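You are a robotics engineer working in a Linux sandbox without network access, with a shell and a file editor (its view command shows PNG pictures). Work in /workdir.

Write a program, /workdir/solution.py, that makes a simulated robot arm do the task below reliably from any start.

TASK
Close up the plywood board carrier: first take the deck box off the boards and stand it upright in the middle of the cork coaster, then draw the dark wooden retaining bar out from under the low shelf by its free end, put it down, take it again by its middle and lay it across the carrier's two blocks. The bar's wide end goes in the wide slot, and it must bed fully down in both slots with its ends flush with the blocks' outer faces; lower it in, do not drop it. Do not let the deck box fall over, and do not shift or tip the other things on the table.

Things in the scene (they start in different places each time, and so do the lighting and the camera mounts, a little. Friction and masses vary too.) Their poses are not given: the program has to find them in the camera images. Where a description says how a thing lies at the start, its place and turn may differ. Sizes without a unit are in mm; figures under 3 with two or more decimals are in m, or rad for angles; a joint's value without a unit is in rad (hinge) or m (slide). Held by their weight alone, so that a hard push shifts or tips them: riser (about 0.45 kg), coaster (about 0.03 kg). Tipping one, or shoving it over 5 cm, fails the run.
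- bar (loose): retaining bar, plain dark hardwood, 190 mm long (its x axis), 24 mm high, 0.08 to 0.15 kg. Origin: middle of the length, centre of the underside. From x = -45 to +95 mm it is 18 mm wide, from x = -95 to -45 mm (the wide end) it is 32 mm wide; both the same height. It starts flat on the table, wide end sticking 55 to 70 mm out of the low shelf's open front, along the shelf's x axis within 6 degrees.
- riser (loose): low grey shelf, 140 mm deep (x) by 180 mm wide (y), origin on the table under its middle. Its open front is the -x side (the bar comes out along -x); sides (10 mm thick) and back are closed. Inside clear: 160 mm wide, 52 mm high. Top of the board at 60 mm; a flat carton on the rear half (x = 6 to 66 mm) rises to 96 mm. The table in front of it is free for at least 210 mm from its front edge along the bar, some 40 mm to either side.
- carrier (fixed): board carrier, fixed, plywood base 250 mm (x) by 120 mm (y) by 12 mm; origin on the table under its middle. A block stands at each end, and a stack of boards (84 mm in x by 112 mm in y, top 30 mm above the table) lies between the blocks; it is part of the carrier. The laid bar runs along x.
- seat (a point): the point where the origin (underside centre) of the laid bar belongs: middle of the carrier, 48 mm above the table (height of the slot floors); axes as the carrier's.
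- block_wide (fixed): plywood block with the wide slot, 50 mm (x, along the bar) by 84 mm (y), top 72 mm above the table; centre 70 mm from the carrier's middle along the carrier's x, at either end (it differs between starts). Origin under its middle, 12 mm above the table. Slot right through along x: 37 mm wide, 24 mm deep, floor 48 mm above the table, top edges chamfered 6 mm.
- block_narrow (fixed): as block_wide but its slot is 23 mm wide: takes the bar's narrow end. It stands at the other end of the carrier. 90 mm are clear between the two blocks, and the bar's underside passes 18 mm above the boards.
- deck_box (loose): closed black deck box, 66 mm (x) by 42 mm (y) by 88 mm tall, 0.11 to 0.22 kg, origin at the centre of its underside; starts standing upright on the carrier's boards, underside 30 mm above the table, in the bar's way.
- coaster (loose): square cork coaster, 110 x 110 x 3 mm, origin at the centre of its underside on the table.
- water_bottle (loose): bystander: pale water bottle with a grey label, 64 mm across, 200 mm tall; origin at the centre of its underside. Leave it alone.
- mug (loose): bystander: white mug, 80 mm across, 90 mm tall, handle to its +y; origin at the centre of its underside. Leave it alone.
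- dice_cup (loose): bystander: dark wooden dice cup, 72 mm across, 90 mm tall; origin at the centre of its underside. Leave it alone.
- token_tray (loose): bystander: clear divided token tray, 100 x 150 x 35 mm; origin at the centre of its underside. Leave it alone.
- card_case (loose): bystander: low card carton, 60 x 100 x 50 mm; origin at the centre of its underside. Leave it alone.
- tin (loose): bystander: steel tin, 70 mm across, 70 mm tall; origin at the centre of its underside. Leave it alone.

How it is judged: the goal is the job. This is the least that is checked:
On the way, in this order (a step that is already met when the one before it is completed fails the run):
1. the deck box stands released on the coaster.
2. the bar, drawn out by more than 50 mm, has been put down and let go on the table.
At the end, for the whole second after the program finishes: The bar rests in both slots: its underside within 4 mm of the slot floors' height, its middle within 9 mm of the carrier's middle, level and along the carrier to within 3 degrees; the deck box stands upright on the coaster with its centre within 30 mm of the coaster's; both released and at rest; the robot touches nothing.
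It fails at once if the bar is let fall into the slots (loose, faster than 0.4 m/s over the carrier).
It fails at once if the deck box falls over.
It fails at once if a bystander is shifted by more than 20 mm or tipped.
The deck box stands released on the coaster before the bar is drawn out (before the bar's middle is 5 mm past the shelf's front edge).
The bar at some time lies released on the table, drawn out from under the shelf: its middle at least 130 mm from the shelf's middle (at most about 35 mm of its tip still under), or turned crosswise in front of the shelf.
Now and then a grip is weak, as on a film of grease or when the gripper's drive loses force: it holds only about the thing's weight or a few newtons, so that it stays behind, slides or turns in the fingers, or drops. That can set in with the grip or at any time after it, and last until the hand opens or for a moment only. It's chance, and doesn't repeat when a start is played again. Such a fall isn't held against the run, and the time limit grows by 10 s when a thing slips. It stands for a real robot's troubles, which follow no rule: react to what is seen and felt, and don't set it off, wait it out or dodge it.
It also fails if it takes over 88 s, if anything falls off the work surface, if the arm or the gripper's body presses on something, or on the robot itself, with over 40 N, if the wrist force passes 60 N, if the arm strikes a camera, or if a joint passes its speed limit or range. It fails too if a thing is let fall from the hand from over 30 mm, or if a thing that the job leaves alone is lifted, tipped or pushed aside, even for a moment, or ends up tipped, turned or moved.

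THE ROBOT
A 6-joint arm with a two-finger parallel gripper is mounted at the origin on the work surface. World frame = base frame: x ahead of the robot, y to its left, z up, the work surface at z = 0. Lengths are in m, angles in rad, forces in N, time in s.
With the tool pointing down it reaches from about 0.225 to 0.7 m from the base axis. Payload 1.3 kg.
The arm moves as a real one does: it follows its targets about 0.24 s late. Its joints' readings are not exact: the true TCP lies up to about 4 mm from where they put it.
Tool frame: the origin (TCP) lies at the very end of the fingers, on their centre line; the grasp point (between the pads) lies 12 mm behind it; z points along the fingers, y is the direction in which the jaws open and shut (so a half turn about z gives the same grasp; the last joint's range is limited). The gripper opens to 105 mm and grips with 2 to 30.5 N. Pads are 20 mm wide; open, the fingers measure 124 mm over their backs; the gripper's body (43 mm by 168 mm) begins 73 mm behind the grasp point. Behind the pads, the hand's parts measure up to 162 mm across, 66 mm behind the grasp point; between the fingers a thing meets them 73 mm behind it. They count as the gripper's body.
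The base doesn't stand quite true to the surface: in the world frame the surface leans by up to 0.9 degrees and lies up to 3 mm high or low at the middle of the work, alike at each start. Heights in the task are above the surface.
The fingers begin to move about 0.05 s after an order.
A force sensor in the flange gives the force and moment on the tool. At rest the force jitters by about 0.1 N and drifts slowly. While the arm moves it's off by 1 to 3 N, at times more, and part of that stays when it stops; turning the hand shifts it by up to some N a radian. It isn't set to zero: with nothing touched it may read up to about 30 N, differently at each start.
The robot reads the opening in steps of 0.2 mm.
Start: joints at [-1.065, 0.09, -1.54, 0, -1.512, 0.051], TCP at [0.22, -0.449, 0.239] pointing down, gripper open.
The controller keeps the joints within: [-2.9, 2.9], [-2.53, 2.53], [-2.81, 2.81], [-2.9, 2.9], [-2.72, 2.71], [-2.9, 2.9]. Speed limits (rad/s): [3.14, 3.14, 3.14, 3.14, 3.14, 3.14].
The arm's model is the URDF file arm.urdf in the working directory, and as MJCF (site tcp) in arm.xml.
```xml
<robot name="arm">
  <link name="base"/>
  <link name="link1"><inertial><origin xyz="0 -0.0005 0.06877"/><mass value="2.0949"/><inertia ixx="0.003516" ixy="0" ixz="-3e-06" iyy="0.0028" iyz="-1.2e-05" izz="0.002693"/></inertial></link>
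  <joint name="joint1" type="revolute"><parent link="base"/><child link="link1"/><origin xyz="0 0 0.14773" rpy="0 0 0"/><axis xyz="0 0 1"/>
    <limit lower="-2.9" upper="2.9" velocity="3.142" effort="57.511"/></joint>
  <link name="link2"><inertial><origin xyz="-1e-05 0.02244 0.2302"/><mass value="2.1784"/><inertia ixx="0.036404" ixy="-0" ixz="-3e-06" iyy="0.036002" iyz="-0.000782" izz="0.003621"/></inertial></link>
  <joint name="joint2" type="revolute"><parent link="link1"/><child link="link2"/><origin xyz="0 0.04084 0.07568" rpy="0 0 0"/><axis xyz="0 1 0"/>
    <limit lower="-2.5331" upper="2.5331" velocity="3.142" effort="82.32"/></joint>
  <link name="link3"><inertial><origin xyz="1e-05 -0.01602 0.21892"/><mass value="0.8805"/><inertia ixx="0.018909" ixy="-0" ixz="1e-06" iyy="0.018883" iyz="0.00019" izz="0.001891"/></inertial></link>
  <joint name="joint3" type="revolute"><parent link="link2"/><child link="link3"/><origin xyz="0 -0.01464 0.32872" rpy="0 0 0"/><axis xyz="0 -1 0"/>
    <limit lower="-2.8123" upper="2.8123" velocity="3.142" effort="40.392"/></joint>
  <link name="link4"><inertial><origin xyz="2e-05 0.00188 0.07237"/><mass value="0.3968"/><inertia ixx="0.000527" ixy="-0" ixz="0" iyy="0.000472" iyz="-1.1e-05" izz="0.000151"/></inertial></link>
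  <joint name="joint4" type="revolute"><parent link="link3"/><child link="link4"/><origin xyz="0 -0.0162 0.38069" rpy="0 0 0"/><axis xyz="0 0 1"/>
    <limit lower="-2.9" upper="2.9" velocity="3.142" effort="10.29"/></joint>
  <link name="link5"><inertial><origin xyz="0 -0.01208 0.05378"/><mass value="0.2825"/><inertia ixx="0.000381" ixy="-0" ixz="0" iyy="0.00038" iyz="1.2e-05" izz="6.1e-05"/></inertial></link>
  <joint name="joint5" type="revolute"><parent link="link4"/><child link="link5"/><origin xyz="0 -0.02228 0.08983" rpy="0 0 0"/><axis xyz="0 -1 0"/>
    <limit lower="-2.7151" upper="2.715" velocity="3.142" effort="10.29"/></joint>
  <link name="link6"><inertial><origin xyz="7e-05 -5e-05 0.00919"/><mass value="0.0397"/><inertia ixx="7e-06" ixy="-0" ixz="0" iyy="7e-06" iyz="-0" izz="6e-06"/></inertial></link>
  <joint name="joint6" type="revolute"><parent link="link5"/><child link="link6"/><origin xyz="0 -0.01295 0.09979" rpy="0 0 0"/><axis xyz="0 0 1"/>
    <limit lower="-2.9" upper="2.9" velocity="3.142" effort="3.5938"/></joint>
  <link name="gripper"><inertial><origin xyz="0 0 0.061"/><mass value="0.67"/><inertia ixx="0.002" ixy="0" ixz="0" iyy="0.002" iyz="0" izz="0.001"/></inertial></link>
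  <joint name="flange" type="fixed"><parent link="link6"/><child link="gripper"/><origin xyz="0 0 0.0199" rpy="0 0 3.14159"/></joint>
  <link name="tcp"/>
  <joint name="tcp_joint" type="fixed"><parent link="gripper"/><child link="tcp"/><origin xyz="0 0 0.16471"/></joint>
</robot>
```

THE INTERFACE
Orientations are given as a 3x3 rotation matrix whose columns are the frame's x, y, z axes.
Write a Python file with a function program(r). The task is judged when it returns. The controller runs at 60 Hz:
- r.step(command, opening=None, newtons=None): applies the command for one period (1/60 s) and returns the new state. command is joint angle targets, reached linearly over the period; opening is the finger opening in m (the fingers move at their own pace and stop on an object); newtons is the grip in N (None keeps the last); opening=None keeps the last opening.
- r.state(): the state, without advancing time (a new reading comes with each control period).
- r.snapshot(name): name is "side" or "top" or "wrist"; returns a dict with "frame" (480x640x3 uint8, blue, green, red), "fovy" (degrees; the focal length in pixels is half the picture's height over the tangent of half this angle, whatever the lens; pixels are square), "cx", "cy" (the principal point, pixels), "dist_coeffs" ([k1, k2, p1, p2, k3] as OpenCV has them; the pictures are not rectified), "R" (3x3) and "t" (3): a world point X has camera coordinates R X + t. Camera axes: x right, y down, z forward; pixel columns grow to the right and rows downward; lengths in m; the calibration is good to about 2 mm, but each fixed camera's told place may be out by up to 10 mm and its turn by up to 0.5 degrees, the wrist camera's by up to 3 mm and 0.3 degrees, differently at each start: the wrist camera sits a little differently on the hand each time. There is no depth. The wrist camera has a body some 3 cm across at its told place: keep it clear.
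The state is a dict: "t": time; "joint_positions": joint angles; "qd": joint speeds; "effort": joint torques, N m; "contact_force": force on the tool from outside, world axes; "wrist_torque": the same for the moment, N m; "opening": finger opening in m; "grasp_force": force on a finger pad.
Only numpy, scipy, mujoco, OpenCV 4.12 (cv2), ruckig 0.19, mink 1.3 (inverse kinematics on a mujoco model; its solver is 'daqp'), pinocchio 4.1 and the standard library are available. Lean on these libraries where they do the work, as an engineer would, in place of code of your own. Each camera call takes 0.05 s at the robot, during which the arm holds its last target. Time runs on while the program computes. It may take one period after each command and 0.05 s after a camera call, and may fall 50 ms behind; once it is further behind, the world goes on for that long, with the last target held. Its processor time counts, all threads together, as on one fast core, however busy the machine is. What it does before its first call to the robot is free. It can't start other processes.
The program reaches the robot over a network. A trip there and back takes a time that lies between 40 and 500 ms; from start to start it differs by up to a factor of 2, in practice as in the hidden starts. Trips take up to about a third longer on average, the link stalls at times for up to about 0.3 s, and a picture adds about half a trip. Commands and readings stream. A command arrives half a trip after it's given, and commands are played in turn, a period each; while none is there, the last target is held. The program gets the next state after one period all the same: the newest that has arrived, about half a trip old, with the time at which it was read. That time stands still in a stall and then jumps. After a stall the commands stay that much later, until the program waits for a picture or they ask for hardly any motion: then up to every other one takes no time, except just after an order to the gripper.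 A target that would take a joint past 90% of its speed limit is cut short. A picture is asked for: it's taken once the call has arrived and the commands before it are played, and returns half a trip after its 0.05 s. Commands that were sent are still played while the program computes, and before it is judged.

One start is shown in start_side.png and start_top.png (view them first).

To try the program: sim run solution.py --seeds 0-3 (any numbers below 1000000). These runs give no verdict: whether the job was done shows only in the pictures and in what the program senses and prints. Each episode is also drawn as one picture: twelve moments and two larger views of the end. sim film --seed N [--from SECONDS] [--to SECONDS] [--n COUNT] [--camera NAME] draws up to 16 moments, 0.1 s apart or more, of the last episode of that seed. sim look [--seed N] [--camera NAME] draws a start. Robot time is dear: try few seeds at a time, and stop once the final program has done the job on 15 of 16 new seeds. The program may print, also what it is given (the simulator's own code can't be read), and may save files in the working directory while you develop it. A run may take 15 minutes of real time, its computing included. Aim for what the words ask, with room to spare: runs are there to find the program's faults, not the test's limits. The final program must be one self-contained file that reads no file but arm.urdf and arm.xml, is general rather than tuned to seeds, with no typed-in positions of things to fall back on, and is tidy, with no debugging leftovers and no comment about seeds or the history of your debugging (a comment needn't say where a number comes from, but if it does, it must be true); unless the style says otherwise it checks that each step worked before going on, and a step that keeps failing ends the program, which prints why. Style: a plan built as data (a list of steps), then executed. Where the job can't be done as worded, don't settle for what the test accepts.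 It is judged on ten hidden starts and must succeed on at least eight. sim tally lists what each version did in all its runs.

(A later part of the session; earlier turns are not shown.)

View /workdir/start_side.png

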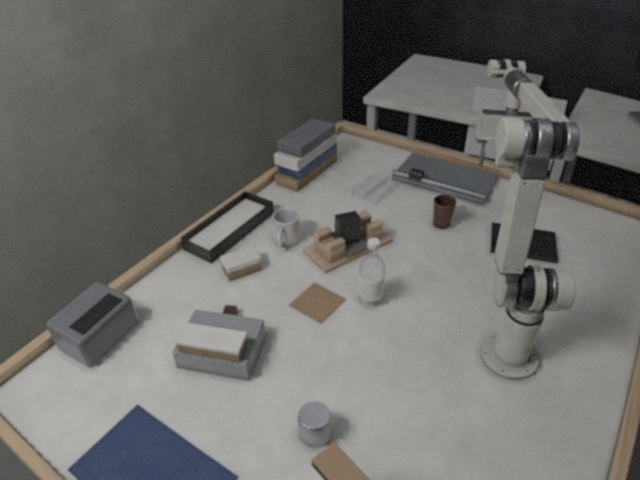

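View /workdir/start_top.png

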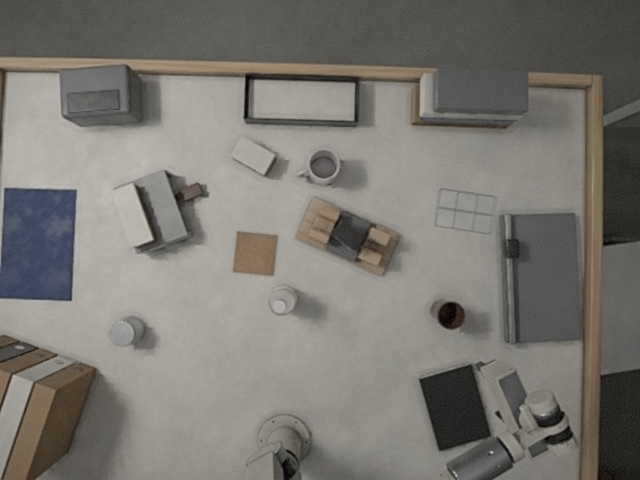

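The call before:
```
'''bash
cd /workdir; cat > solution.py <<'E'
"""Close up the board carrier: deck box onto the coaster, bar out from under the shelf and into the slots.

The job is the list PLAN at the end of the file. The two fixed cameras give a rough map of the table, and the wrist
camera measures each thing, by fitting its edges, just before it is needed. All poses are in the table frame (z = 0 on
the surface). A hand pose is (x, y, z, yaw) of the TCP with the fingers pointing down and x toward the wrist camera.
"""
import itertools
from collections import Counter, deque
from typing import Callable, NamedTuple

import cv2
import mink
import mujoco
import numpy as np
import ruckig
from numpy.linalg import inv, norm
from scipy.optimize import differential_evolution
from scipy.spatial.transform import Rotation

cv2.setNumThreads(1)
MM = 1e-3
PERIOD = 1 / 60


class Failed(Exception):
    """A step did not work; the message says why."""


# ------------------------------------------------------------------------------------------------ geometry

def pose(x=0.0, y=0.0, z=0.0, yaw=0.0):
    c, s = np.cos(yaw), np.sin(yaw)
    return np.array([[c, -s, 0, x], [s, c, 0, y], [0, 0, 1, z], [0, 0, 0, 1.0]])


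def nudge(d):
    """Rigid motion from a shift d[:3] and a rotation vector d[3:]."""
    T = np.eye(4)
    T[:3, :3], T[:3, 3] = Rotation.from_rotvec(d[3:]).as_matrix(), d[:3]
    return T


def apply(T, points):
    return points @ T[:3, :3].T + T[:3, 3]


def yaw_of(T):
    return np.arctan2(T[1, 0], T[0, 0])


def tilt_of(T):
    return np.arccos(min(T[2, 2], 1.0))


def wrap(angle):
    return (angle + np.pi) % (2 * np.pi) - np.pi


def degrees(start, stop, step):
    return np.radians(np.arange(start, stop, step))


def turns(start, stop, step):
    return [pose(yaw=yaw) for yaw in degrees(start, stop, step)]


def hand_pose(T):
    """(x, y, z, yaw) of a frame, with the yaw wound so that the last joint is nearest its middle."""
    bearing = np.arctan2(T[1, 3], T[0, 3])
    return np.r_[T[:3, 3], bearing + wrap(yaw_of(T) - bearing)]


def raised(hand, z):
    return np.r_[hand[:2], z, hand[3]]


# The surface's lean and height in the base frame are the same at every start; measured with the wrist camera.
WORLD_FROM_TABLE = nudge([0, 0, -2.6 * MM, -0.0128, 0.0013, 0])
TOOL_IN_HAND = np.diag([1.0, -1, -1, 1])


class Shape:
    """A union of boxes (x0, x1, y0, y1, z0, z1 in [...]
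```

                    + [(x, 0, 10, 0, 24) for x in np.linspace(-32, 88, 8)]) * MM,
    "deck_box": np.array([(x, y, 13, 0, 88) for x in (-23, 0, 23) for y in (-11, 11)]) * MM,
}
ROOMY = 25 * MM         # clearance beyond which nothing is gained
TIGHT = 4 * MM          # clearance below which a move is refused
HEADROOM = 14 * MM      # height kept over things that are passed


def hand_body(opening):
    return np.vstack([PALM, [(0, side * (opening / 2 + 4 * MM), 11 * MM, 0, 0.08) for side in (-1, 1)]])


def load_body(name, in_hand):
    rows = LOADS[name]
    base = apply(in_hand, rows[:, [0, 1, 3]])
    return np.c_[base[:, :2], rows[:, 2], base[:, 2], base[:, 2] + rows[:, 4]]


class Space:
    """Distances between a moving body and the given things {name: pose}, for whole arrays of hand poses."""

    def __init__(self, things):
        rows = [(*apply(T, np.r_[row[:2], 0])[:2], yaw_of(T), *row[2:5], *(row[5:] + T[2, 3]))
                for name, T in things.items() for row in OBSTACLES[name]]
        self.x, self.y, yaw, self.length, self.width, self.rounding, self.bottom, self.top = np.float32(rows).T
        self.cos, self.sin = np.cos(yaw), np.sin(yaw)

    def sideways(self, hands, body):
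        """Level distances, indexed [..., part of the body, obstacle]."""
        hands, body = np.float32(hands)[..., None, None, :], np.float32(body)[:, None]
        c, s = np.cos(hands[..., 3]), np.sin(hands[..., 3])
        dx = hands[..., 0] + c * body[..., 0] - s * body[..., 1] - self.x
        dy = hands[..., 1] + s * body[..., 0] + c * body[..., 1] - self.y
        u, v = abs(self.cos * dx + self.sin * dy) - self.length, abs(self.cos * dy - self.sin * dx) - self.width
        outside = np.sqrt(np.maximum(u, 0) ** 2 + np.maximum(v, 0) ** 2)
        return outside + np.minimum(np.maximum(u, v), 0) - self.rounding - body[..., 2]

    def gaps(self, hands, body):
        """Clearance to each obstacle. Heights are better known than places, so a gap in height counts double."""
        z, body = np.float32(hands)[..., 2, None, None], np.float32(body)
        upright = np.maximum(z + body[:, 3:4] - self.top, self.bottom - z - body[:, 4:5])
        return np.maximum(self.sideways(hands, body), np.where(upright > 0, 2 * upright, -1)).min(-2)

    def safe_height(self, hands, body, margins=ROOMY):
        """Lowest hand height at which the body is above everything that it comes within `margins` of."""
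        return np.where(self.sideways(hands, body) < margins, self.top + HEADROOM - body[:, 3:4], 0).max((-1, -2))


def crowding(gaps):
    return ((1 - np.minimum(gaps / ROOMY, 1)) ** 2).sum(-1)


def overreach(hands):
    """Zero for hand poses well within the arm's reach and the last joint's range, and steeply rising outside."""
    radius, bearing = np.hypot(hands[..., 0], hands[..., 1]), np.arctan2(hands[..., 1], hands[..., 0])
    return (np.maximum(abs(radius - 0.475) - 0.215, 0) / (5 * MM)
            + np.maximum(abs(hands[..., 3] - bearing) - 2.75, 0) / 0.02)


def polyline(corners, samples):
    """Evenly sampled hand poses along each leg of [..., corner, 4]."""
    u = np.linspace(0, 1, samples)[:, None]
    legs = corners[..., :-1, None, :] * (1 - u) + corners[..., 1:, None, :] * u
    return legs.reshape(*corners.shape[:-2], -1, 4)


def route(space, body, start, goal, height_cost):
    """Corners of a way from start to goal: straight up, across (by one via point if that pays), straight down."""
    ends = space.gaps(np.array([start, goal]), body).min(0)
    margins = np.where(ends > TIGHT, np.minimum(ends - 2 * MM, ROOMY), ROOMY)
    step = goal - start
    aside = np.r_[-step[1], step[0], 0, 0] / max(norm(step[:2]), MM)
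    vias = [start + step / 2] + [start + step * (f, f, f, turned) + offset * aside for f in (0.2, 0.5, 0.8)
                                 for offset in (-0.15, -0.1, -0.05, 0, 0.05, 0.1, 0.15) for turned in (0, f, 1)]
    ways = np.array([(start, via, goal) for via in vias])
    paths = polyline(ways, 14)
    heights = space.safe_height(paths, body, margins).max(1)
    ways[..., 2] = np.maximum(ways[..., 2], heights[:, None])
    legs = np.diff(ways, axis=1)
    cost = (np.maximum(norm(legs[..., :3], axis=2), 0.25 * abs(legs[..., 3])).sum(1) + overreach(paths).max(1)
            + height_cost * (ways[:, 0, 2] + ways[:, 2, 2]) + 0.2 * (np.arange(len(ways)) > 0))
    best = cost.argmin()
    return [*(ways[best] if best else ways[0, ::2]), goal]


# ------------------------------------------------------------------------------------------------ the arm

class Arm:
    """Straight hand moves, the gripper, the force sensor and the cameras."""
    WIDE_OPEN = 105 * MM

    def __init__(self, robot):
        model = mujoco.MjModel.from_xml_path("arm.xml")
        self.ik, self.fk = mink.Configuration(model), mink.Configuration(model)
        self.task = mink.FrameTask("tcp", "site", position_cost=1.0, orientation_cost=0.3)
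        self.limits = [mink.ConfigurationLimit(model)]
        self.robot, self.state = robot, robot.state()
        self.joints = np.array(self.state["joint_positions"])
        self.ik.update(self.joints)
        self.at = hand_pose(self.measured())
        self.opening = self.WIDE_OPEN
        self.held_width = None
        self.forces = deque([self.state["contact_force"]], maxlen=4)
        self.told_mount = self.true_mount = None

    def measured(self):
        self.fk.update(np.array(self.state["joint_positions"]))
        return inv(WORLD_FROM_TABLE) @ self.fk.get_transform_frame_to_world("tcp", "site").as_matrix() @ TOOL_IN_HAND

    def force(self):
        return np.mean(self.forces, axis=0)

    def tick(self, **gripper):
        self.state = self.robot.step(self.joints, **gripper)
        self.forces.append(self.state["contact_force"])
        if self.held_width and self.state["opening"] < self.held_width - 5 * MM:
            self.held_width = None
            raise Failed("it slipped out of the fingers")

    def command(self, hand):
        """Send one hand pose, spread over more periods if a joint would otherwise come near its speed limit."""
        self.task.set_target(mink.SE3.from_matrix(WORLD_FROM_TABLE @ pose(*hand) @ TOOL_IN_HAND))
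        for _ in range(2):
            self.ik.integrate_inplace(mink.solve_ik(self.ik, [self.task], 1.0, "daqp", 1e-6, limits=self.limits), 1.0)
        self.at = np.array(hand)
        periods = int(abs(self.ik.q - self.joints).max() / (2.6 * PERIOD)) + 1
        for self.joints in np.linspace(self.joints, self.ik.q, periods + 1)[1:]:
            self.tick()

    def line(self, goal, speed=0.5, stop=lambda: False):
        """Move the target straight to the goal. Returns False if `stop` cut the move short."""
        start, step = self.at, goal - self.at
        length = max(norm(step[:3]), abs(step[3]) * speed / min(1.9, 7 * speed))
        if length < 0.05 * MM:
            return True
        request, profile = ruckig.InputParameter(1), ruckig.Trajectory(1)
        request.target_position = [length]
        request.max_velocity, request.max_acceleration, request.max_jerk = [speed], [1.5], [9.0]
        ruckig.Ruckig(1).calculate(request, profile)
        for t in np.arange(PERIOD, profile.duration + PERIOD, PERIOD):
            self.command(start + step * profile.at_time(min(t, profile.duration))[0][0] / length)
            if stop():
                return False
        return True

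    def settle(self, tolerance=1 * MM, stop=lambda: False):
        """Wait until the arm has caught up with its target. Returns False if `stop` came first."""
        for _ in range(90):
            miss = inv(pose(*self.at)) @ self.measured()
            if norm(miss[:3, 3]) + 0.1 * abs(yaw_of(miss)) < tolerance:
                break
            self.tick()
            if stop():
                return False
        return True

    def press(self, goal, speed, newtons):
        """Move to the goal unless something pushes back by `newtons`; then stay there. Returns whether it did."""
        free, ahead = self.force(), (goal - self.at)[:3] / max(norm((goal - self.at)[:3]), 1e-9)

        def touching():
            return (free - self.force()) @ ahead > newtons

        if self.line(goal, speed, touching) and self.settle(stop=touching):
            return False
        here = self.measured()
        self.command(np.r_[here[:3, 3], self.at[3] + wrap(yaw_of(here) - self.at[3])])
        return True

    def set_opening(self, opening):
        """Order the fingers to an opening, without waiting for them."""
        self.opening, self.held_width = opening, None
        self.tick(opening=opening, newtons=20)

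    def wait_for_fingers(self):
        for _ in range(120):
            if abs(self.state["opening"] - self.opening) < 2 * MM:
                return
            self.tick()
        raise Failed("the fingers do not reach their opening")

    def grip(self, width, newtons):
        """Close on a thing of the given width, and watch from then on that it stays between the fingers."""
        self.tick(opening=0.0, newtons=newtons)
        recent = deque(maxlen=8)
        for _ in range(150):
            self.tick()
            recent.append(self.state["opening"])
            closed = recent[-1] < self.opening - 4 * MM and len(recent) == recent.maxlen and np.ptp(recent) < 0.3 * MM
            if closed and (self.state["grasp_force"] > 0.5 or recent[-1] < 2 * MM):
                break
        self.opening = self.state["opening"]
        if abs(self.opening - width) > 3 * MM:
            raise Failed(f"the fingers closed to {self.opening / MM:.0f} mm instead of {width / MM:.0f} mm")
        self.held_width = width

    def picture(self, camera):
        view = View(self.robot.snapshot(camera))
        self.state = self.robot.state()
        return view

    def calibrate_wrist_camera(self):
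        """Find how the camera really sits on the hand, from where it sees the fingers. The arm must be at rest."""
        view = self.picture("wrist")
        self.told_mount = view.from_table = view.from_table @ self.measured()
        found = fit(view, fingers(self.state["opening"]), np.eye(4), 4 * MM, [pose(z=z * MM) for z in (-2, 0, 2)],
                    np.array([3 * MM] * 3 + [0] * 3))
        self.true_mount = self.told_mount @ trusted(found, "gripper", 0.35)

    def look(self):
        self.settle()
        view = self.picture("wrist")
        view.hand = inv(view.from_table) @ self.told_mount
        view.from_table = self.true_mount @ inv(view.hand)
        view.occluders = [(fingers(self.state["opening"]), view.hand)]
        return view


# ------------------------------------------------------------------------------------------------ the steps

class Grasp(NamedTuple):
    hand: np.ndarray    # the hand's frame in the thing's frame
    width: float        # of the thing between the pads
    opening: float      # of the fingers before they close
    cost: float         # 0 for the preferred grasp


def bar_grasps(x, width):
    """Across the bar at x, preferably with the camera over the wide end."""
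    return [Grasp(pose(x, 0, 7 * MM, yaw), width, width + 22 * MM, cost) for yaw, cost in ((np.pi, 0), (0, 0.1))]


BOX_GRASPS = [Grasp(pose(0, 0, 50 * MM, np.radians(yaw)), width * MM, (width + 26) * MM, cost)
              for yaw, width, cost in ((0, 42, 0), (180, 42, 0), (90, 66, 0.3), (270, 66, 0.3))]
END_GRASPS = bar_grasps(-76 * MM, 32 * MM)
MIDDLE_GRASPS = bar_grasps(-10 * MM, 18 * MM)      # toward the wide end, where the bar balances
CARRY_GRIP, DRAW_GRIP, GENTLE_GRIP = 20.0, 28.0, 8.0
DRAW_LIFT = 3 * MM


class Job:
    """What is known about the table, and the steps. A step raises Failed when its check does not hold."""

    def __init__(self, robot):
        self.arm = Arm(robot)
        self.things = {}
        self.load = self.in_hand = self.grasp = self.draw_path = None

    # ---- helpers

    def space(self, *without):
        return Space({name: T for name, T in self.things.items() if name not in (self.load, *without)})

    def occluders(self, *names):
        return [(SHAPES[name], self.things[name]) for name in names]

    def body(self):
        hand = hand_body(self.arm.opening)
        return np.vstack([hand, load_body(self.load, self.in_hand)]) if self.load else hand

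    def travel(self, goal):
        """Go to the goal over or around everything; a load is kept as low as it can be."""
        for corner in route(self.space(), self.body(), self.arm.at, goal, 3.0 if self.load else 1.0):
            self.arm.line(corner, 0.4 if self.load else 0.5)

    def hover(self, hand, z):
        """Go over a hand pose, at height z or as much higher as is safe."""
        self.travel(raised(hand, max(z, self.space().safe_height(hand, self.body(), 10 * MM))))

    def view_from(self, T, z):
        """Look down on a frame from hand height z, facing whichever way along its x axis is the lesser turn."""
        hands = np.array([hand_pose(T @ turn) for turn in turns(0, 360, 180)])
        hands[:, :2] *= np.clip(norm(T[:2, 3]), 0.28, 0.66) / norm(T[:2, 3])
        self.hover(hands[(overreach(hands) + abs(hands[:, 3] - self.arm.at[3])).argmin()], z)
        return self.arm.look()

    def grasp_costs(self, name, grasps, T):
        """The hand poses of the grasps on a thing at T, with their costs and clearances."""
        hands = np.array([hand_pose(T @ grasp.hand) for grasp in grasps])
        gaps = np.array([self.space(name).gaps(hand, hand_body(grasp.opening)) for hand, grasp in zip(hands, grasps)])
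        return hands, crowding(gaps) + overreach(hands) + [grasp.cost for grasp in grasps], gaps.min(1)

    def take(self, name, grasp, newtons):
        hands, _, gaps = self.grasp_costs(name, [grasp], self.things[name])
        if gaps[0] < TIGHT:
            raise Failed(f"there is no room for the hand at the {name}")
        self.arm.set_opening(grasp.opening)
        if norm((hands[0] - self.arm.at)[[0, 1, 3]] * (1, 1, 0.1)) > 8 * MM:
            self.hover(hands[0], hands[0][2] + 0.06)
        self.arm.line(raised(hands[0], self.things[name][2, 3] + SHAPES[name].high[:, 2].max() + 8 * MM), 0.3)
        self.arm.wait_for_fingers()
        self.arm.settle(4 * MM)
        if self.arm.press(hands[0], 0.08, 8.0):
            raise Failed(f"the fingers met something on the way down to the {name}")
        self.arm.grip(grasp.width, newtons)
        self.load, self.grasp, self.in_hand = name, grasp, inv(pose(*hands[0])) @ self.things[name]

    def check_load(self):
        """Measure how the load sits in the fingers now. Returns the picture, and how far the load has moved."""
        view, before = self.arm.look(), self.in_hand
        slide = 0 if abs(before[0, 0]) > 0.7 else 1
        swings = [nudge(np.r_[0, 0, 0, angle * np.eye(3)[1 - slide]]) for angle in degrees(-12, 13, 4)]
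        freedom = PINCHED[[0, 1, 2, 3, 4, 5] if slide == 0 else [1, 0, 2, 4, 3, 5]]
        shape, expected = SHAPES[self.load], view.hand @ before
        still = refine(view, shape, expected, freedom)
        moved = fit(view, shape, expected, 0.03, swings, freedom, axes=(slide, 2))
        found = moved if moved.support > still.support + 0.08 else still
        self.in_hand = inv(view.hand) @ trusted(found, self.load, 0.3)
        return view, norm(apply(self.in_hand, shape.points) - apply(before, shape.points), axis=1).max()

    def set_down(self, hand):
        """Lower the load until it is felt to rest, which it should at the given hand pose, and let go.
        The grip is eased first, so that the load can bed down and cannot be pressed hard."""
        self.arm.line(raised(hand, self.arm.at[2]), 0.1)
        self.arm.tick(newtons=GENTLE_GRIP)
        near = raised(hand, min(hand[2] + 5 * MM, self.arm.at[2]))
        if not self.arm.press(near, 0.08, 6.0):
            self.arm.press(raised(hand, hand[2] - 3 * MM), 0.012, 3.5)
        self.let_go()

    def let_go(self):
        if self.load:
            self.things[self.load] = pose(*hand_pose(self.arm.measured() @ self.in_hand))
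        self.load = None
        self.arm.set_opening(self.grasp.opening)
        self.arm.wait_for_fingers()

    def back_off(self):
        """After a failure: put down whatever is still held, where it is, and take the hand up."""
        if self.load and self.arm.held_width:
            rest = self.space().safe_height(self.arm.at, load_body(self.load, self.in_hand), 0.0) - HEADROOM
            self.set_down(raised(self.arm.at, max(rest, -self.in_hand[2, 3])))
        elif self.grasp:
            self.let_go()
        self.arm.line(raised(self.arm.at, max(self.arm.at[2], 0.16)), 0.3)

    # ---- mapping

    def survey(self):
        self.arm.calibrate_wrist_camera()
        self.things = Survey(self.arm.picture("top"), self.arm.picture("side")).poses

    def measure_coaster(self):
        """Measure the coaster, and move the whole map by the error that this shows in it."""
        rough = self.things["coaster"]
        view = self.view_from(pose(*rough[:2, 3], yaw=np.pi / 2), 0.22)
        exact = trusted(fit(view, COASTER, rough, 0.028, turns(-4, 5, 2), RESTING), "coaster")
        self.things = {name: pose(*(exact - rough)[:2, 3]) @ T for name, T in self.things.items()}
        self.things["coaster"] = exact

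    def measure_carrier(self):
        """Measure the carrier, tell its wide block from the narrow one, and find the deck box on the boards."""
        rough = self.things["carrier"]
        view = self.view_from(rough, 0.21)
        carrier = best_fit(fit(view, CARRIER, rough @ turn, 0.018, turns(-6, 7, 2), RESTING)
                           for turn in turns(0, 360, 180)).pose
        box = fit(view, DECK_BOX, carrier @ ON_BOARDS, 0.027, turns(0, 180, 3), SLIDING, [(CARRIER, carrier)])
        self.things["deck_box"] = trusted(box, "deck box")
        ways = [refine(view, CARRIER, carrier @ turn, RESTING, self.occluders("deck_box"))
                for turn in turns(0, 360, 180)]
        self.things["carrier"] = trusted(best_fit(ways), "carrier")

    # ---- the deck box

    def coaster_places(self, grasp):
        """Hand poses that stand the deck box in the middle of the coaster, at any turn, and their costs."""
        middle = pose(*(self.things["coaster"] @ ON_COASTER)[:3, 3])
        hands = np.array([hand_pose(middle @ turn @ grasp.hand) for turn in turns(0, 360, 10)])
        gaps = self.space("deck_box", "coaster").gaps(hands, hand_body(grasp.opening))
        return hands, crowding(gaps) + overreach(hands)

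    def find_deck_box(self):
        self.arm.set_opening(Arm.WIDE_OPEN)
        last = self.things.pop("deck_box")
        view = self.view_from(last, 0.22)
        floors = [(self.things["carrier"] @ ON_BOARDS)[2, 3], self.things["coaster"][2, 3]]
        found = best_fit(fit(view, DECK_BOX, pose(*last[:2, 3], z), 0.04, turns(0, 180, 3), RESTING,
                             self.occluders("carrier")) for z in floors)
        self.things["deck_box"] = last
        self.things["deck_box"] = trusted(found, "deck box")

    def take_deck_box(self):
        hands, costs, _ = self.grasp_costs("deck_box", BOX_GRASPS, self.things["deck_box"])
        for k, (hand, grasp) in enumerate(zip(hands, BOX_GRASPS)):
            places, place_costs = self.coaster_places(grasp)
            costs[k] += (place_costs + 0.05 * abs(places[:, 3] - hand[3])).min() + 0.08 * abs(hand[3] - self.arm.at[3])
        hand, grasp = hands[costs.argmin()], BOX_GRASPS[costs.argmin()]
        self.arm.set_opening(grasp.opening)
        self.hover(hand, hand[2] + 0.075)
        found = fit(self.arm.look(), DECK_BOX, self.things["deck_box"], 6 * MM, turns(-4, 5, 2), SLIDING,
                    self.occluders("carrier"))
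        self.things["deck_box"] = trusted(found, "deck box", 0.35)
        self.take("deck_box", grasp, CARRY_GRIP)

    def stand_deck_box(self):
        places, costs = self.coaster_places(self.grasp)
        place = places[(costs + 0.05 * abs(places[:, 3] - self.arm.at[3])).argmin()]
        if self.space("coaster").gaps(place, hand_body(self.grasp.opening)).min() < TIGHT:
            raise Failed("there is no room for the hand at the coaster")
        self.travel(raised(place, place[2] + 0.03))
        self.arm.settle(4 * MM)
        self.set_down(place)

    def check_deck_box(self):
        self.arm.line(raised(self.arm.at, 0.14), 0.3)
        standing = self.things["coaster"] @ ON_COASTER
        guess = pose(*self.things["deck_box"][:2, 3], standing[2, 3], yaw_of(self.things["deck_box"]))
        self.things["deck_box"] = trusted(fit(self.arm.look(), DECK_BOX, guess, 0.02, turns(-9, 10, 3), SLIDING),
                                          "deck box")
        miss = norm((self.things["deck_box"] - standing)[:2, 3])
        if miss > 12 * MM:
            raise Failed(f"the deck box stands {miss / MM:.0f} mm from the coaster's middle")

    # ---- the bar

    def under_shelf(self):
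        """How far the bar still reaches in under the shelf's board (negative when it is clear of it)."""
        shelf = Space({"shelf": self.things["shelf"]})
        return -shelf.sideways(hand_pose(self.things["bar"]), LOADS["bar"]).min()

    def measure_bar(self, view, heights):
        """Fit the bar where it is expected, and wherever dark wood shows at the heights it may lie at."""
        last, others = self.things["bar"], self.occluders("shelf", "deck_box", "carrier")
        guesses = [pose(*last[:2, 3], heights[0], yaw_of(last))] + [spot_bar(view, last[:2, 3], z) for z in heights]
        swings = [pose(-0.07) @ turn @ pose(0.07) for turn in turns(-8, 9, 2)]
        found = best_fit(fit(view, BAR, guess, 0.012, swings, SLIDING, others) for guess in guesses)
        self.things["bar"] = trusted(found, "bar")

    def measure_shelf_and_bar(self):
        rough = self.things["shelf"]
        self.arm.set_opening(Arm.WIDE_OPEN)
        self.hover(self.grasp_costs("bar", END_GRASPS, self.things["bar"])[0][0], 0.17)
        view = self.arm.look()
        self.things["shelf"] = trusted(fit(view, SHELF, rough, 0.015, turns(-6, 7, 2), RESTING,
                                           self.occluders("deck_box")), "shelf")
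        self.measure_bar(view, [self.things["shelf"][2, 3]])

    def plan_draw(self, grasp):
        """Two straight legs that bring the bar wholly out to a place where the hand can take its middle.
        Returns (cost, least clearance, corners)."""
        bar, space, shelf = self.things["bar"], self.space("bar"), Space({"shelf": self.things["shelf"]})
        start = hand_pose(bar @ grasp.hand)
        wood = load_body("bar", inv(grasp.hand) @ pose(z=-5 * MM))
        body = np.vstack([hand_body(grasp.opening), wood])
        regrasps = [(hand_pose(inv(grasp.hand) @ g.hand), hand_body(g.opening), cost) for g, cost in
                    zip(MIDDLE_GRASPS, self.grasp_costs("bar", MIDDLE_GRASPS, self.things["carrier"] @ SEAT)[1])]

        def corners(legs):
            out, aside, turn = np.cumsum(legs.T.reshape(-1, 2, 3), axis=1).transpose(2, 0, 1)
            moves = np.dstack([np.dstack([-out, aside]) @ bar[:2, :2].T, 0 * out, turn])
            return start + np.concatenate([0 * moves[:, :1], moves], axis=1)

        def regrasp_cost(ends, offset, hand, cost):
            ahead = np.c_[np.cos(ends[:, 3]), np.sin(ends[:, 3])]
            hands = np.c_[ends[:, :2] + offset[0] * ahead, ends[:, 2], wrap(ends[:, 3] + offset[3])]
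            return crowding(space.gaps(hands, hand)) + overreach(hands) + cost

        def cost(legs):
            ways = corners(legs)
            paths, steps = polyline(ways, 7), np.diff(ways, axis=1)
            gaps = space.gaps(paths, body)
            return (crowding(gaps.min(1)) + crowding(gaps).mean(1) + overreach(paths).max(1)
                    + 0.5 * crowding(shelf.sideways(ways[:, -1], wood).min(1)[:, :1])
                    + np.min([regrasp_cost(ways[:, -1], *regrasp) for regrasp in regrasps], axis=0)
                    + (norm(steps[..., :2], axis=2) + 0.1 * abs(steps[..., 3])).sum(1) + grasp.cost)

        straight = np.array([(self.under_shelf() + 20 * MM) / 2, 0, 0] * 2).clip(0, 0.1)
        bounds = [(-0.01, 0.12), (-0.12, 0.12), (-0.8, 0.8), (-0.04, 0.16), (-0.18, 0.18), (-1.0, 1.0)]
        result = differential_evolution(cost, bounds, x0=straight, popsize=10, maxiter=45, tol=0.02, rng=0,
                                        polish=False, vectorized=True, updating="deferred")
        way = corners(result.x)[0]
        return result.fun, space.gaps(polyline(way, 20), body).min(), way

    def take_bar_end(self):
        plans = []
        for grasp in END_GRASPS:
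            plans.append((*self.plan_draw(grasp), grasp))
            if plans[-1][1] > ROOMY / 2 and not overreach(plans[-1][2]).any():
                break
        _, clearance, self.draw_path, grasp = min(plans, key=lambda plan: plan[0])
        if clearance < TIGHT:
            raise Failed("there is no clear way to draw the bar out")
        self.take("bar", grasp, DRAW_GRIP)

    def draw_bar(self):
        z = self.arm.at[2]
        self.arm.line(raised(self.arm.at, z + DRAW_LIFT), 0.05)
        for corner in self.draw_path[1:]:
            if self.arm.press(raised(corner, z + DRAW_LIFT), 0.13, 8.0):
                raise Failed("the bar caught on something")
        self.set_down(raised(self.arm.at, z))

    def choose_middle_grasp(self):
        hands, costs, _ = self.grasp_costs("bar", MIDDLE_GRASPS, self.things["bar"])
        costs += self.grasp_costs("bar", MIDDLE_GRASPS, self.things["carrier"] @ SEAT)[1]
        return hands[costs.argmin()], MIDDLE_GRASPS[costs.argmin()]

    def check_bar_is_out(self):
        self.hover(self.choose_middle_grasp()[0], 0.13)
        self.measure_bar(self.arm.look(), [self.things["bar"][2, 3]])
        if self.under_shelf() > -3 * MM:
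            raise Failed("the bar is still under the shelf")

    def find_bar(self):
        self.arm.set_opening(Arm.WIDE_OPEN)
        view = self.view_from(self.things["bar"], 0.24)
        self.measure_bar(view, self.things["carrier"][2, 3] + np.array([0, 30, 48, 72]) * MM)

    def take_bar_middle(self):
        self.take("bar", self.choose_middle_grasp()[1], CARRY_GRIP)

    def lay_bar(self):
        """Over the slots, see the bar and the carrier in one picture; line them up, and lower the bar in."""
        self.travel(hand_pose(self.things["carrier"] @ SEAT @ pose(z=0.04) @ self.grasp.hand))
        view, _ = self.check_load()
        self.things["carrier"] = trusted(fit(view, CARRIER, self.things["carrier"], 6 * MM, turns(-1, 2, 1), RESTING,
                                             [(BAR, view.hand @ self.in_hand)]), "carrier", 0.3)
        self.set_down(hand_pose(self.things["carrier"] @ SEAT @ inv(pose(*hand_pose(self.in_hand)))))

    def check_bar_is_laid(self):
        self.arm.line(raised(self.arm.at, 0.1), 0.3)
        self.arm.set_opening(Arm.WIDE_OPEN)
        self.arm.line(raised(self.arm.at, 0.17), 0.3)
        view = self.arm.look()
        carrier = trusted(fit(view, CARRIER, self.things["carrier"], 6 * MM, turns(0, 1, 1), RESTING,
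                              self.occluders("bar")), "carrier", 0.35)
        bar = trusted(fit(view, BAR, carrier @ SEAT, 0.012, turns(0, 1, 1), LOOSE, [(CARRIER, carrier)]), "bar", 0.35)
        self.things.update(carrier=carrier, bar=bar)
        miss = inv(carrier @ SEAT) @ bar
        report = f"{np.round(miss[:3, 3] / MM, 1)} mm from its seat, tilted {np.degrees(tilt_of(miss)):.1f} degrees"
        if (abs(miss[:3, 3]) > np.array([4, 4, 3]) * MM).any() or tilt_of(miss) > np.radians(2.5):
            raise Failed(f"the bar lies {report}")
        print(f"the bar lies {report}")


# ------------------------------------------------------------------------------------------------ the plan

class Step(NamedTuple):
    action: Callable
    retry_from: Callable            # the step to go back to when this one fails
    only_on_retry: bool = False


PLAN = [
    Step(Job.survey, Job.survey),
    Step(Job.measure_coaster, Job.measure_coaster),
    Step(Job.measure_carrier, Job.measure_carrier),

    Step(Job.find_deck_box, Job.find_deck_box, only_on_retry=True),
    Step(Job.take_deck_box, Job.find_deck_box),
    Step(Job.stand_deck_box, Job.find_deck_box),
    Step(Job.check_deck_box, Job.find_deck_box),

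    Step(Job.measure_shelf_and_bar, Job.measure_shelf_and_bar),
    Step(Job.take_bar_end, Job.measure_shelf_and_bar),
    Step(Job.draw_bar, Job.measure_shelf_and_bar),
    Step(Job.check_bar_is_out, Job.measure_shelf_and_bar),

    Step(Job.find_bar, Job.find_bar, only_on_retry=True),
    Step(Job.take_bar_middle, Job.find_bar),
    Step(Job.lay_bar, Job.find_bar),
    Step(Job.check_bar_is_laid, Job.find_bar),
]
ATTEMPTS = 3


def program(r):
    job, failures, index, retrying = Job(r), Counter(), 0, False
    while index < len(PLAN):
        step = PLAN[index]
        name = step.action.__name__.replace("_", " ")
        try:
            if retrying:
                job.back_off()
            if retrying or not step.only_on_retry:
                step.action(job)
                print(f"{job.arm.state['t']:5.1f} s  {name}: done")
            index, retrying = index + 1, False
        except Failed as reason:
            print(f"{job.arm.state['t']:5.1f} s  {name}: {reason}")
            failures[name] += 1
            if failures[name] == ATTEMPTS:
                print(f"giving up: '{name}' failed {ATTEMPTS} times")
                return
            index, retrying = [s.action for s in PLAN].index(step.retry_from), True
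E
cat > dev/tail.py <<'E'


# ---- development recorder
import pickle as _pk, os as _os, time as _tm, traceback as _tb
_prog=program; _LOG={'shots':[],'trace':[],'fits':[],'things':[]}
np.set_printoptions(precision=1,suppress=True,linewidth=200)
class _R:
    def __init__(s,r): s.r=r
    def state(s): return s.r.state()
    def step(s,c,**k):
        st=s.r.step(c,**k); _LOG['trace'].append((np.array(c),k,st)); return st
    def snapshot(s,n):
        d=s.r.snapshot(n); _LOG['shots'].append(dict(d,name=n,state=s.r.state())); return d
_rf=refine;_tr=trusted;_last={}
def refine(view,shape,T,freedom,others=()):
    f=_rf(view,shape,T,freedom,others); _last[id(f)]=(f,view,shape); return f
def trusted(found,name,least=0.45):
    if id(found) in _last and _last[id(found)][0] is found:
        _,v,sh=_last[id(found)];m=~sh.hides(sh.points,apply(inv(found.pose),v.eye),-2e-4)
        _LOG['fits'].append((len(_LOG['shots'])-1,name,found.support,found.pose,v.project(apply(found.pose,sh.points[m]))))
        print('        fit',name,'%.2f'%found.support,found.pose[:3,3]*1e3,'yaw %.1f tilt %.1f'%(np.degrees(yaw_of(found.pose)),np.degrees(tilt_of(found.pose))))
    return _tr(found,name,least)
_pr=Arm.press
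def _press(s,goal,speed,n):
    f=s.force();o=_pr(s,goal,speed,n)
    if o or speed<.02: print('        press',o,'z %.1f goal %.1f'%(s.at[2]*1e3,goal[2]*1e3),s.force()-f)
    return o
Arm.press=_press
_pd=Job.plan_draw
def _plan(s,*a):
    t=_tm.process_time();o=_pd(s,*a);print('        draw cost %.2f clear %.1f cpu %.2f'%(o[0],o[1]*1e3,_tm.process_time()-t),((o[2]-o[2][0])*(1e3,1e3,1e3,57.3))[1:].ravel());_LOG['things'].append(dict(s.things));return o
Job.plan_draw=_plan
_cl=Job.check_load
def _chk(s):
    o=_cl(s);print('        in hand',s.in_hand[:3,3]*1e3,'yaw %.1f tilt %.1f'%(np.degrees(yaw_of(s.in_hand)),np.degrees(tilt_of(s.in_hand))));return o
Job.check_load=_chk
def program(r):
    try: _prog(_R(r))
    except Exception: print(_tb.format_exc()); 
    finally:
        f=f'data/r_{int(_tm.time())%100000}_{_os.getpid()}.pkl';print('log',f);_pk.dump(_LOG,open(f,'wb'))
E
cat > dev/go.sh <<'E'
cd /workdir; cat solution.py dev/tail.py > dev/rec.py; sim run dev/rec.py --seeds $1
E
cat > dev/show.py <<'E'
import sys,pickle,cv2,numpy as np
L=pickle.load(open(sys.argv[1],'rb'));ims=[]
for i,s in enumerate(L['shots']):
    im=(255*(s['frame']/255.)**.75).astype('uint8');y=36
    for k,n,q,T,uv in L['fits']:
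        if k==i:
            for u in uv: cv2.circle(im,tuple(np.rint(u).astype(int)),1,(0,0,255) if n in('bar','deck box','deck_box') else (0,255,0),-1)
            cv2.putText(im,f'{n} {q:.2f}',(5,y),0,.6,(0,255,255),1);y+=18
    cv2.putText(im,f"{i} t={s['state']['t']:.1f}",(5,18),0,.6,(0,255,255),1);ims.append(im)
sel=[int(a) for a in sys.argv[2:]] or range(3,len(ims));ims=[ims[k] for k in sel]
while len(ims)%3: ims.append(ims[0]*0)
cv2.imwrite('m0.png',np.vstack([np.hstack(ims[k:k+3]) for k in range(0,len(ims),3)]))
E
cat > dev/t7.py <<'E'
import os;os.environ['OPENBLAS_NUM_THREADS']='1'
import sys;sys.path.insert(0,'.')
from solution import *
import pickle,glob,time
np.set_printoptions(precision=0,suppress=True,linewidth=170)
out=[]
def draw(things,way,grasp):
    im=np.full((420,480,3),255,'uint8');P=lambda p:(int(400-p[1]*800+20),int(640-p[0]*800+30))
    for n,T in things.items():
        for r in OBSTACLES[n]:
            if r[4]: cv2.circle(im,P(T[:2,3]),int(r[4]*800),(0,0,0))
            else: cv2.polylines(im,[np.array([P(apply(T,np.array([r[0]+a*r[2],r[1]+b*r[3],0]))) for a,b in((1,1),(1,-1),(-1,-1),(-1,1))])],True,(0,0,0))
    for h in polyline(way,4):
        H=pose(*h);B=H@inv(grasp.hand)
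        cv2.polylines(im,[np.array([P(apply(B,np.array([a*.095,b*.012,0]))) for a,b in((1,1),(1,-1),(-1,-1),(-1,1))])],True,(0,0,255))
        cv2.polylines(im,[np.array([P(apply(H,np.array([a*.0215,b*.084,0]))) for a,b in((1,1),(1,-1),(-1,-1),(-1,1))])],True,(255,160,0))
    return im
if not os.path.exists('data/scenes.pkl'):
    SC=[]
    for f in sorted(glob.glob('data/[st]_*.pkl')):
        s=pickle.load(open(f,'rb'))[0];SC.append(Survey(View(s[0]),View(s[1])).poses)
    pickle.dump(SC,open('data/scenes.pkl','wb'))
for th in pickle.load(open('data/scenes.pkl','rb')):
    j=Job.__new__(Job);j.load=None;j.things=dict(th);j.things['deck_box']=th['coaster']@ON_COASTER@pose(yaw=.5)
    t=time.process_time();c,g,w=j.plan_draw(END_GRASPS[0]);t=time.process_time()-t
    j2=j.things['bar'];j.things['bar']=pose(*w[-1])@inv(END_GRASPS[0].hand);u=j.under_shelf();rg=j.grasp_costs('bar',MIDDLE_GRASPS,j.things['bar'])[2];j.things['bar']=j2
    print('%.2f %.1f t%.2f under %.0f'%(c,g*1e3,t,u*1e3),rg*1e3,((w-w[0])*(1e3,1e3,1e3,57.3))[1:].ravel(),'place %.2f'%j.coaster_places(BOX_GRASPS[0])[1].min());out.append(draw(j.things,w,END_GRASPS[0]))
while len(out)%4: out.append(out[0]*0)
cv2.imwrite('m0.png',np.vstack([np.hstack(out[k:k+4]) for k in range(0,len(out),4)][:4]))
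E
python dev/t7.py
```

View /workdir/m0.png

```text
0.26 16.6 t0.39 under -24 [70. 70.] [  39.  -46.    0.    1.   81. -112.    0.    0.] place 0.00
1.54 -3.2 t0.29 under -23 [30. 30.] [  17. -109.    0.    1.   18. -156.    0.    0.] place 0.00
1.88 -6.4 t0.38 under -23 [41. 41.] [   2. -111.    0.    0.    4. -161.    0.    1.] place 0.00
2.21 -9.1 t0.51 under -31 [40. 40.] [  62. -107.    0.   -1.   67. -159.    0.   -4.] place 0.00
1.84 -6.0 t0.18 under -24 [74. 74.] [  28.  -90.    0.    2.   61. -148.    0.    2.] place 0.00
3.01 -9.0 t0.47 under -42 [16. 16.] [113. -20.   0.  44. 134. -24.   0.  88.] place 0.00
5.67 -4.6 t0.21 under -24 [28. 28.] [ -62. -116.    0.  -26.  -54. -119.    0.  -52.] place 0.00
0.78 6.0 t0.28 under -26 [66. 66.] [  12. -102.    0.   -1.   -6. -150.    0.   -1.] place 0.00
0.95 3.5 t0.22 under -24 [44. 44.] [  38. -102.    0.    3.   45. -144.    0.    3.] place 0.00
1.10 2.4 t0.31 under -24 [25. 25.] [  84.  -61.    0.   34.  116. -100.    0.   35.] place 0.00
1.81 -5.7 t0.26 under -30 [63. 63.] [   4. -111.    0.    0.    1. -169.    0.    2.] place 0.00
2.04 -4.6 t0.49 under -31 [19. 19.] [  60.  -21.    0.    6.  114. -137.    0.    4.] place 0.00
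1.95 -6.0 t0.34 under -23 [22. 22.] [105. -67.   0.  45. 101. -77.   0.  60.] place 0.00
2.36 -9.9 t0.26 under -25 [55. 55.] [ 108.  -99.    0.   16.  108. -149.    0.   14.] place 0.00
0.66 8.1 t0.19 under -31 [43. 43.] [  29.  -58.    0.    0.   39. -150.    0.    1.] place 0.00
```

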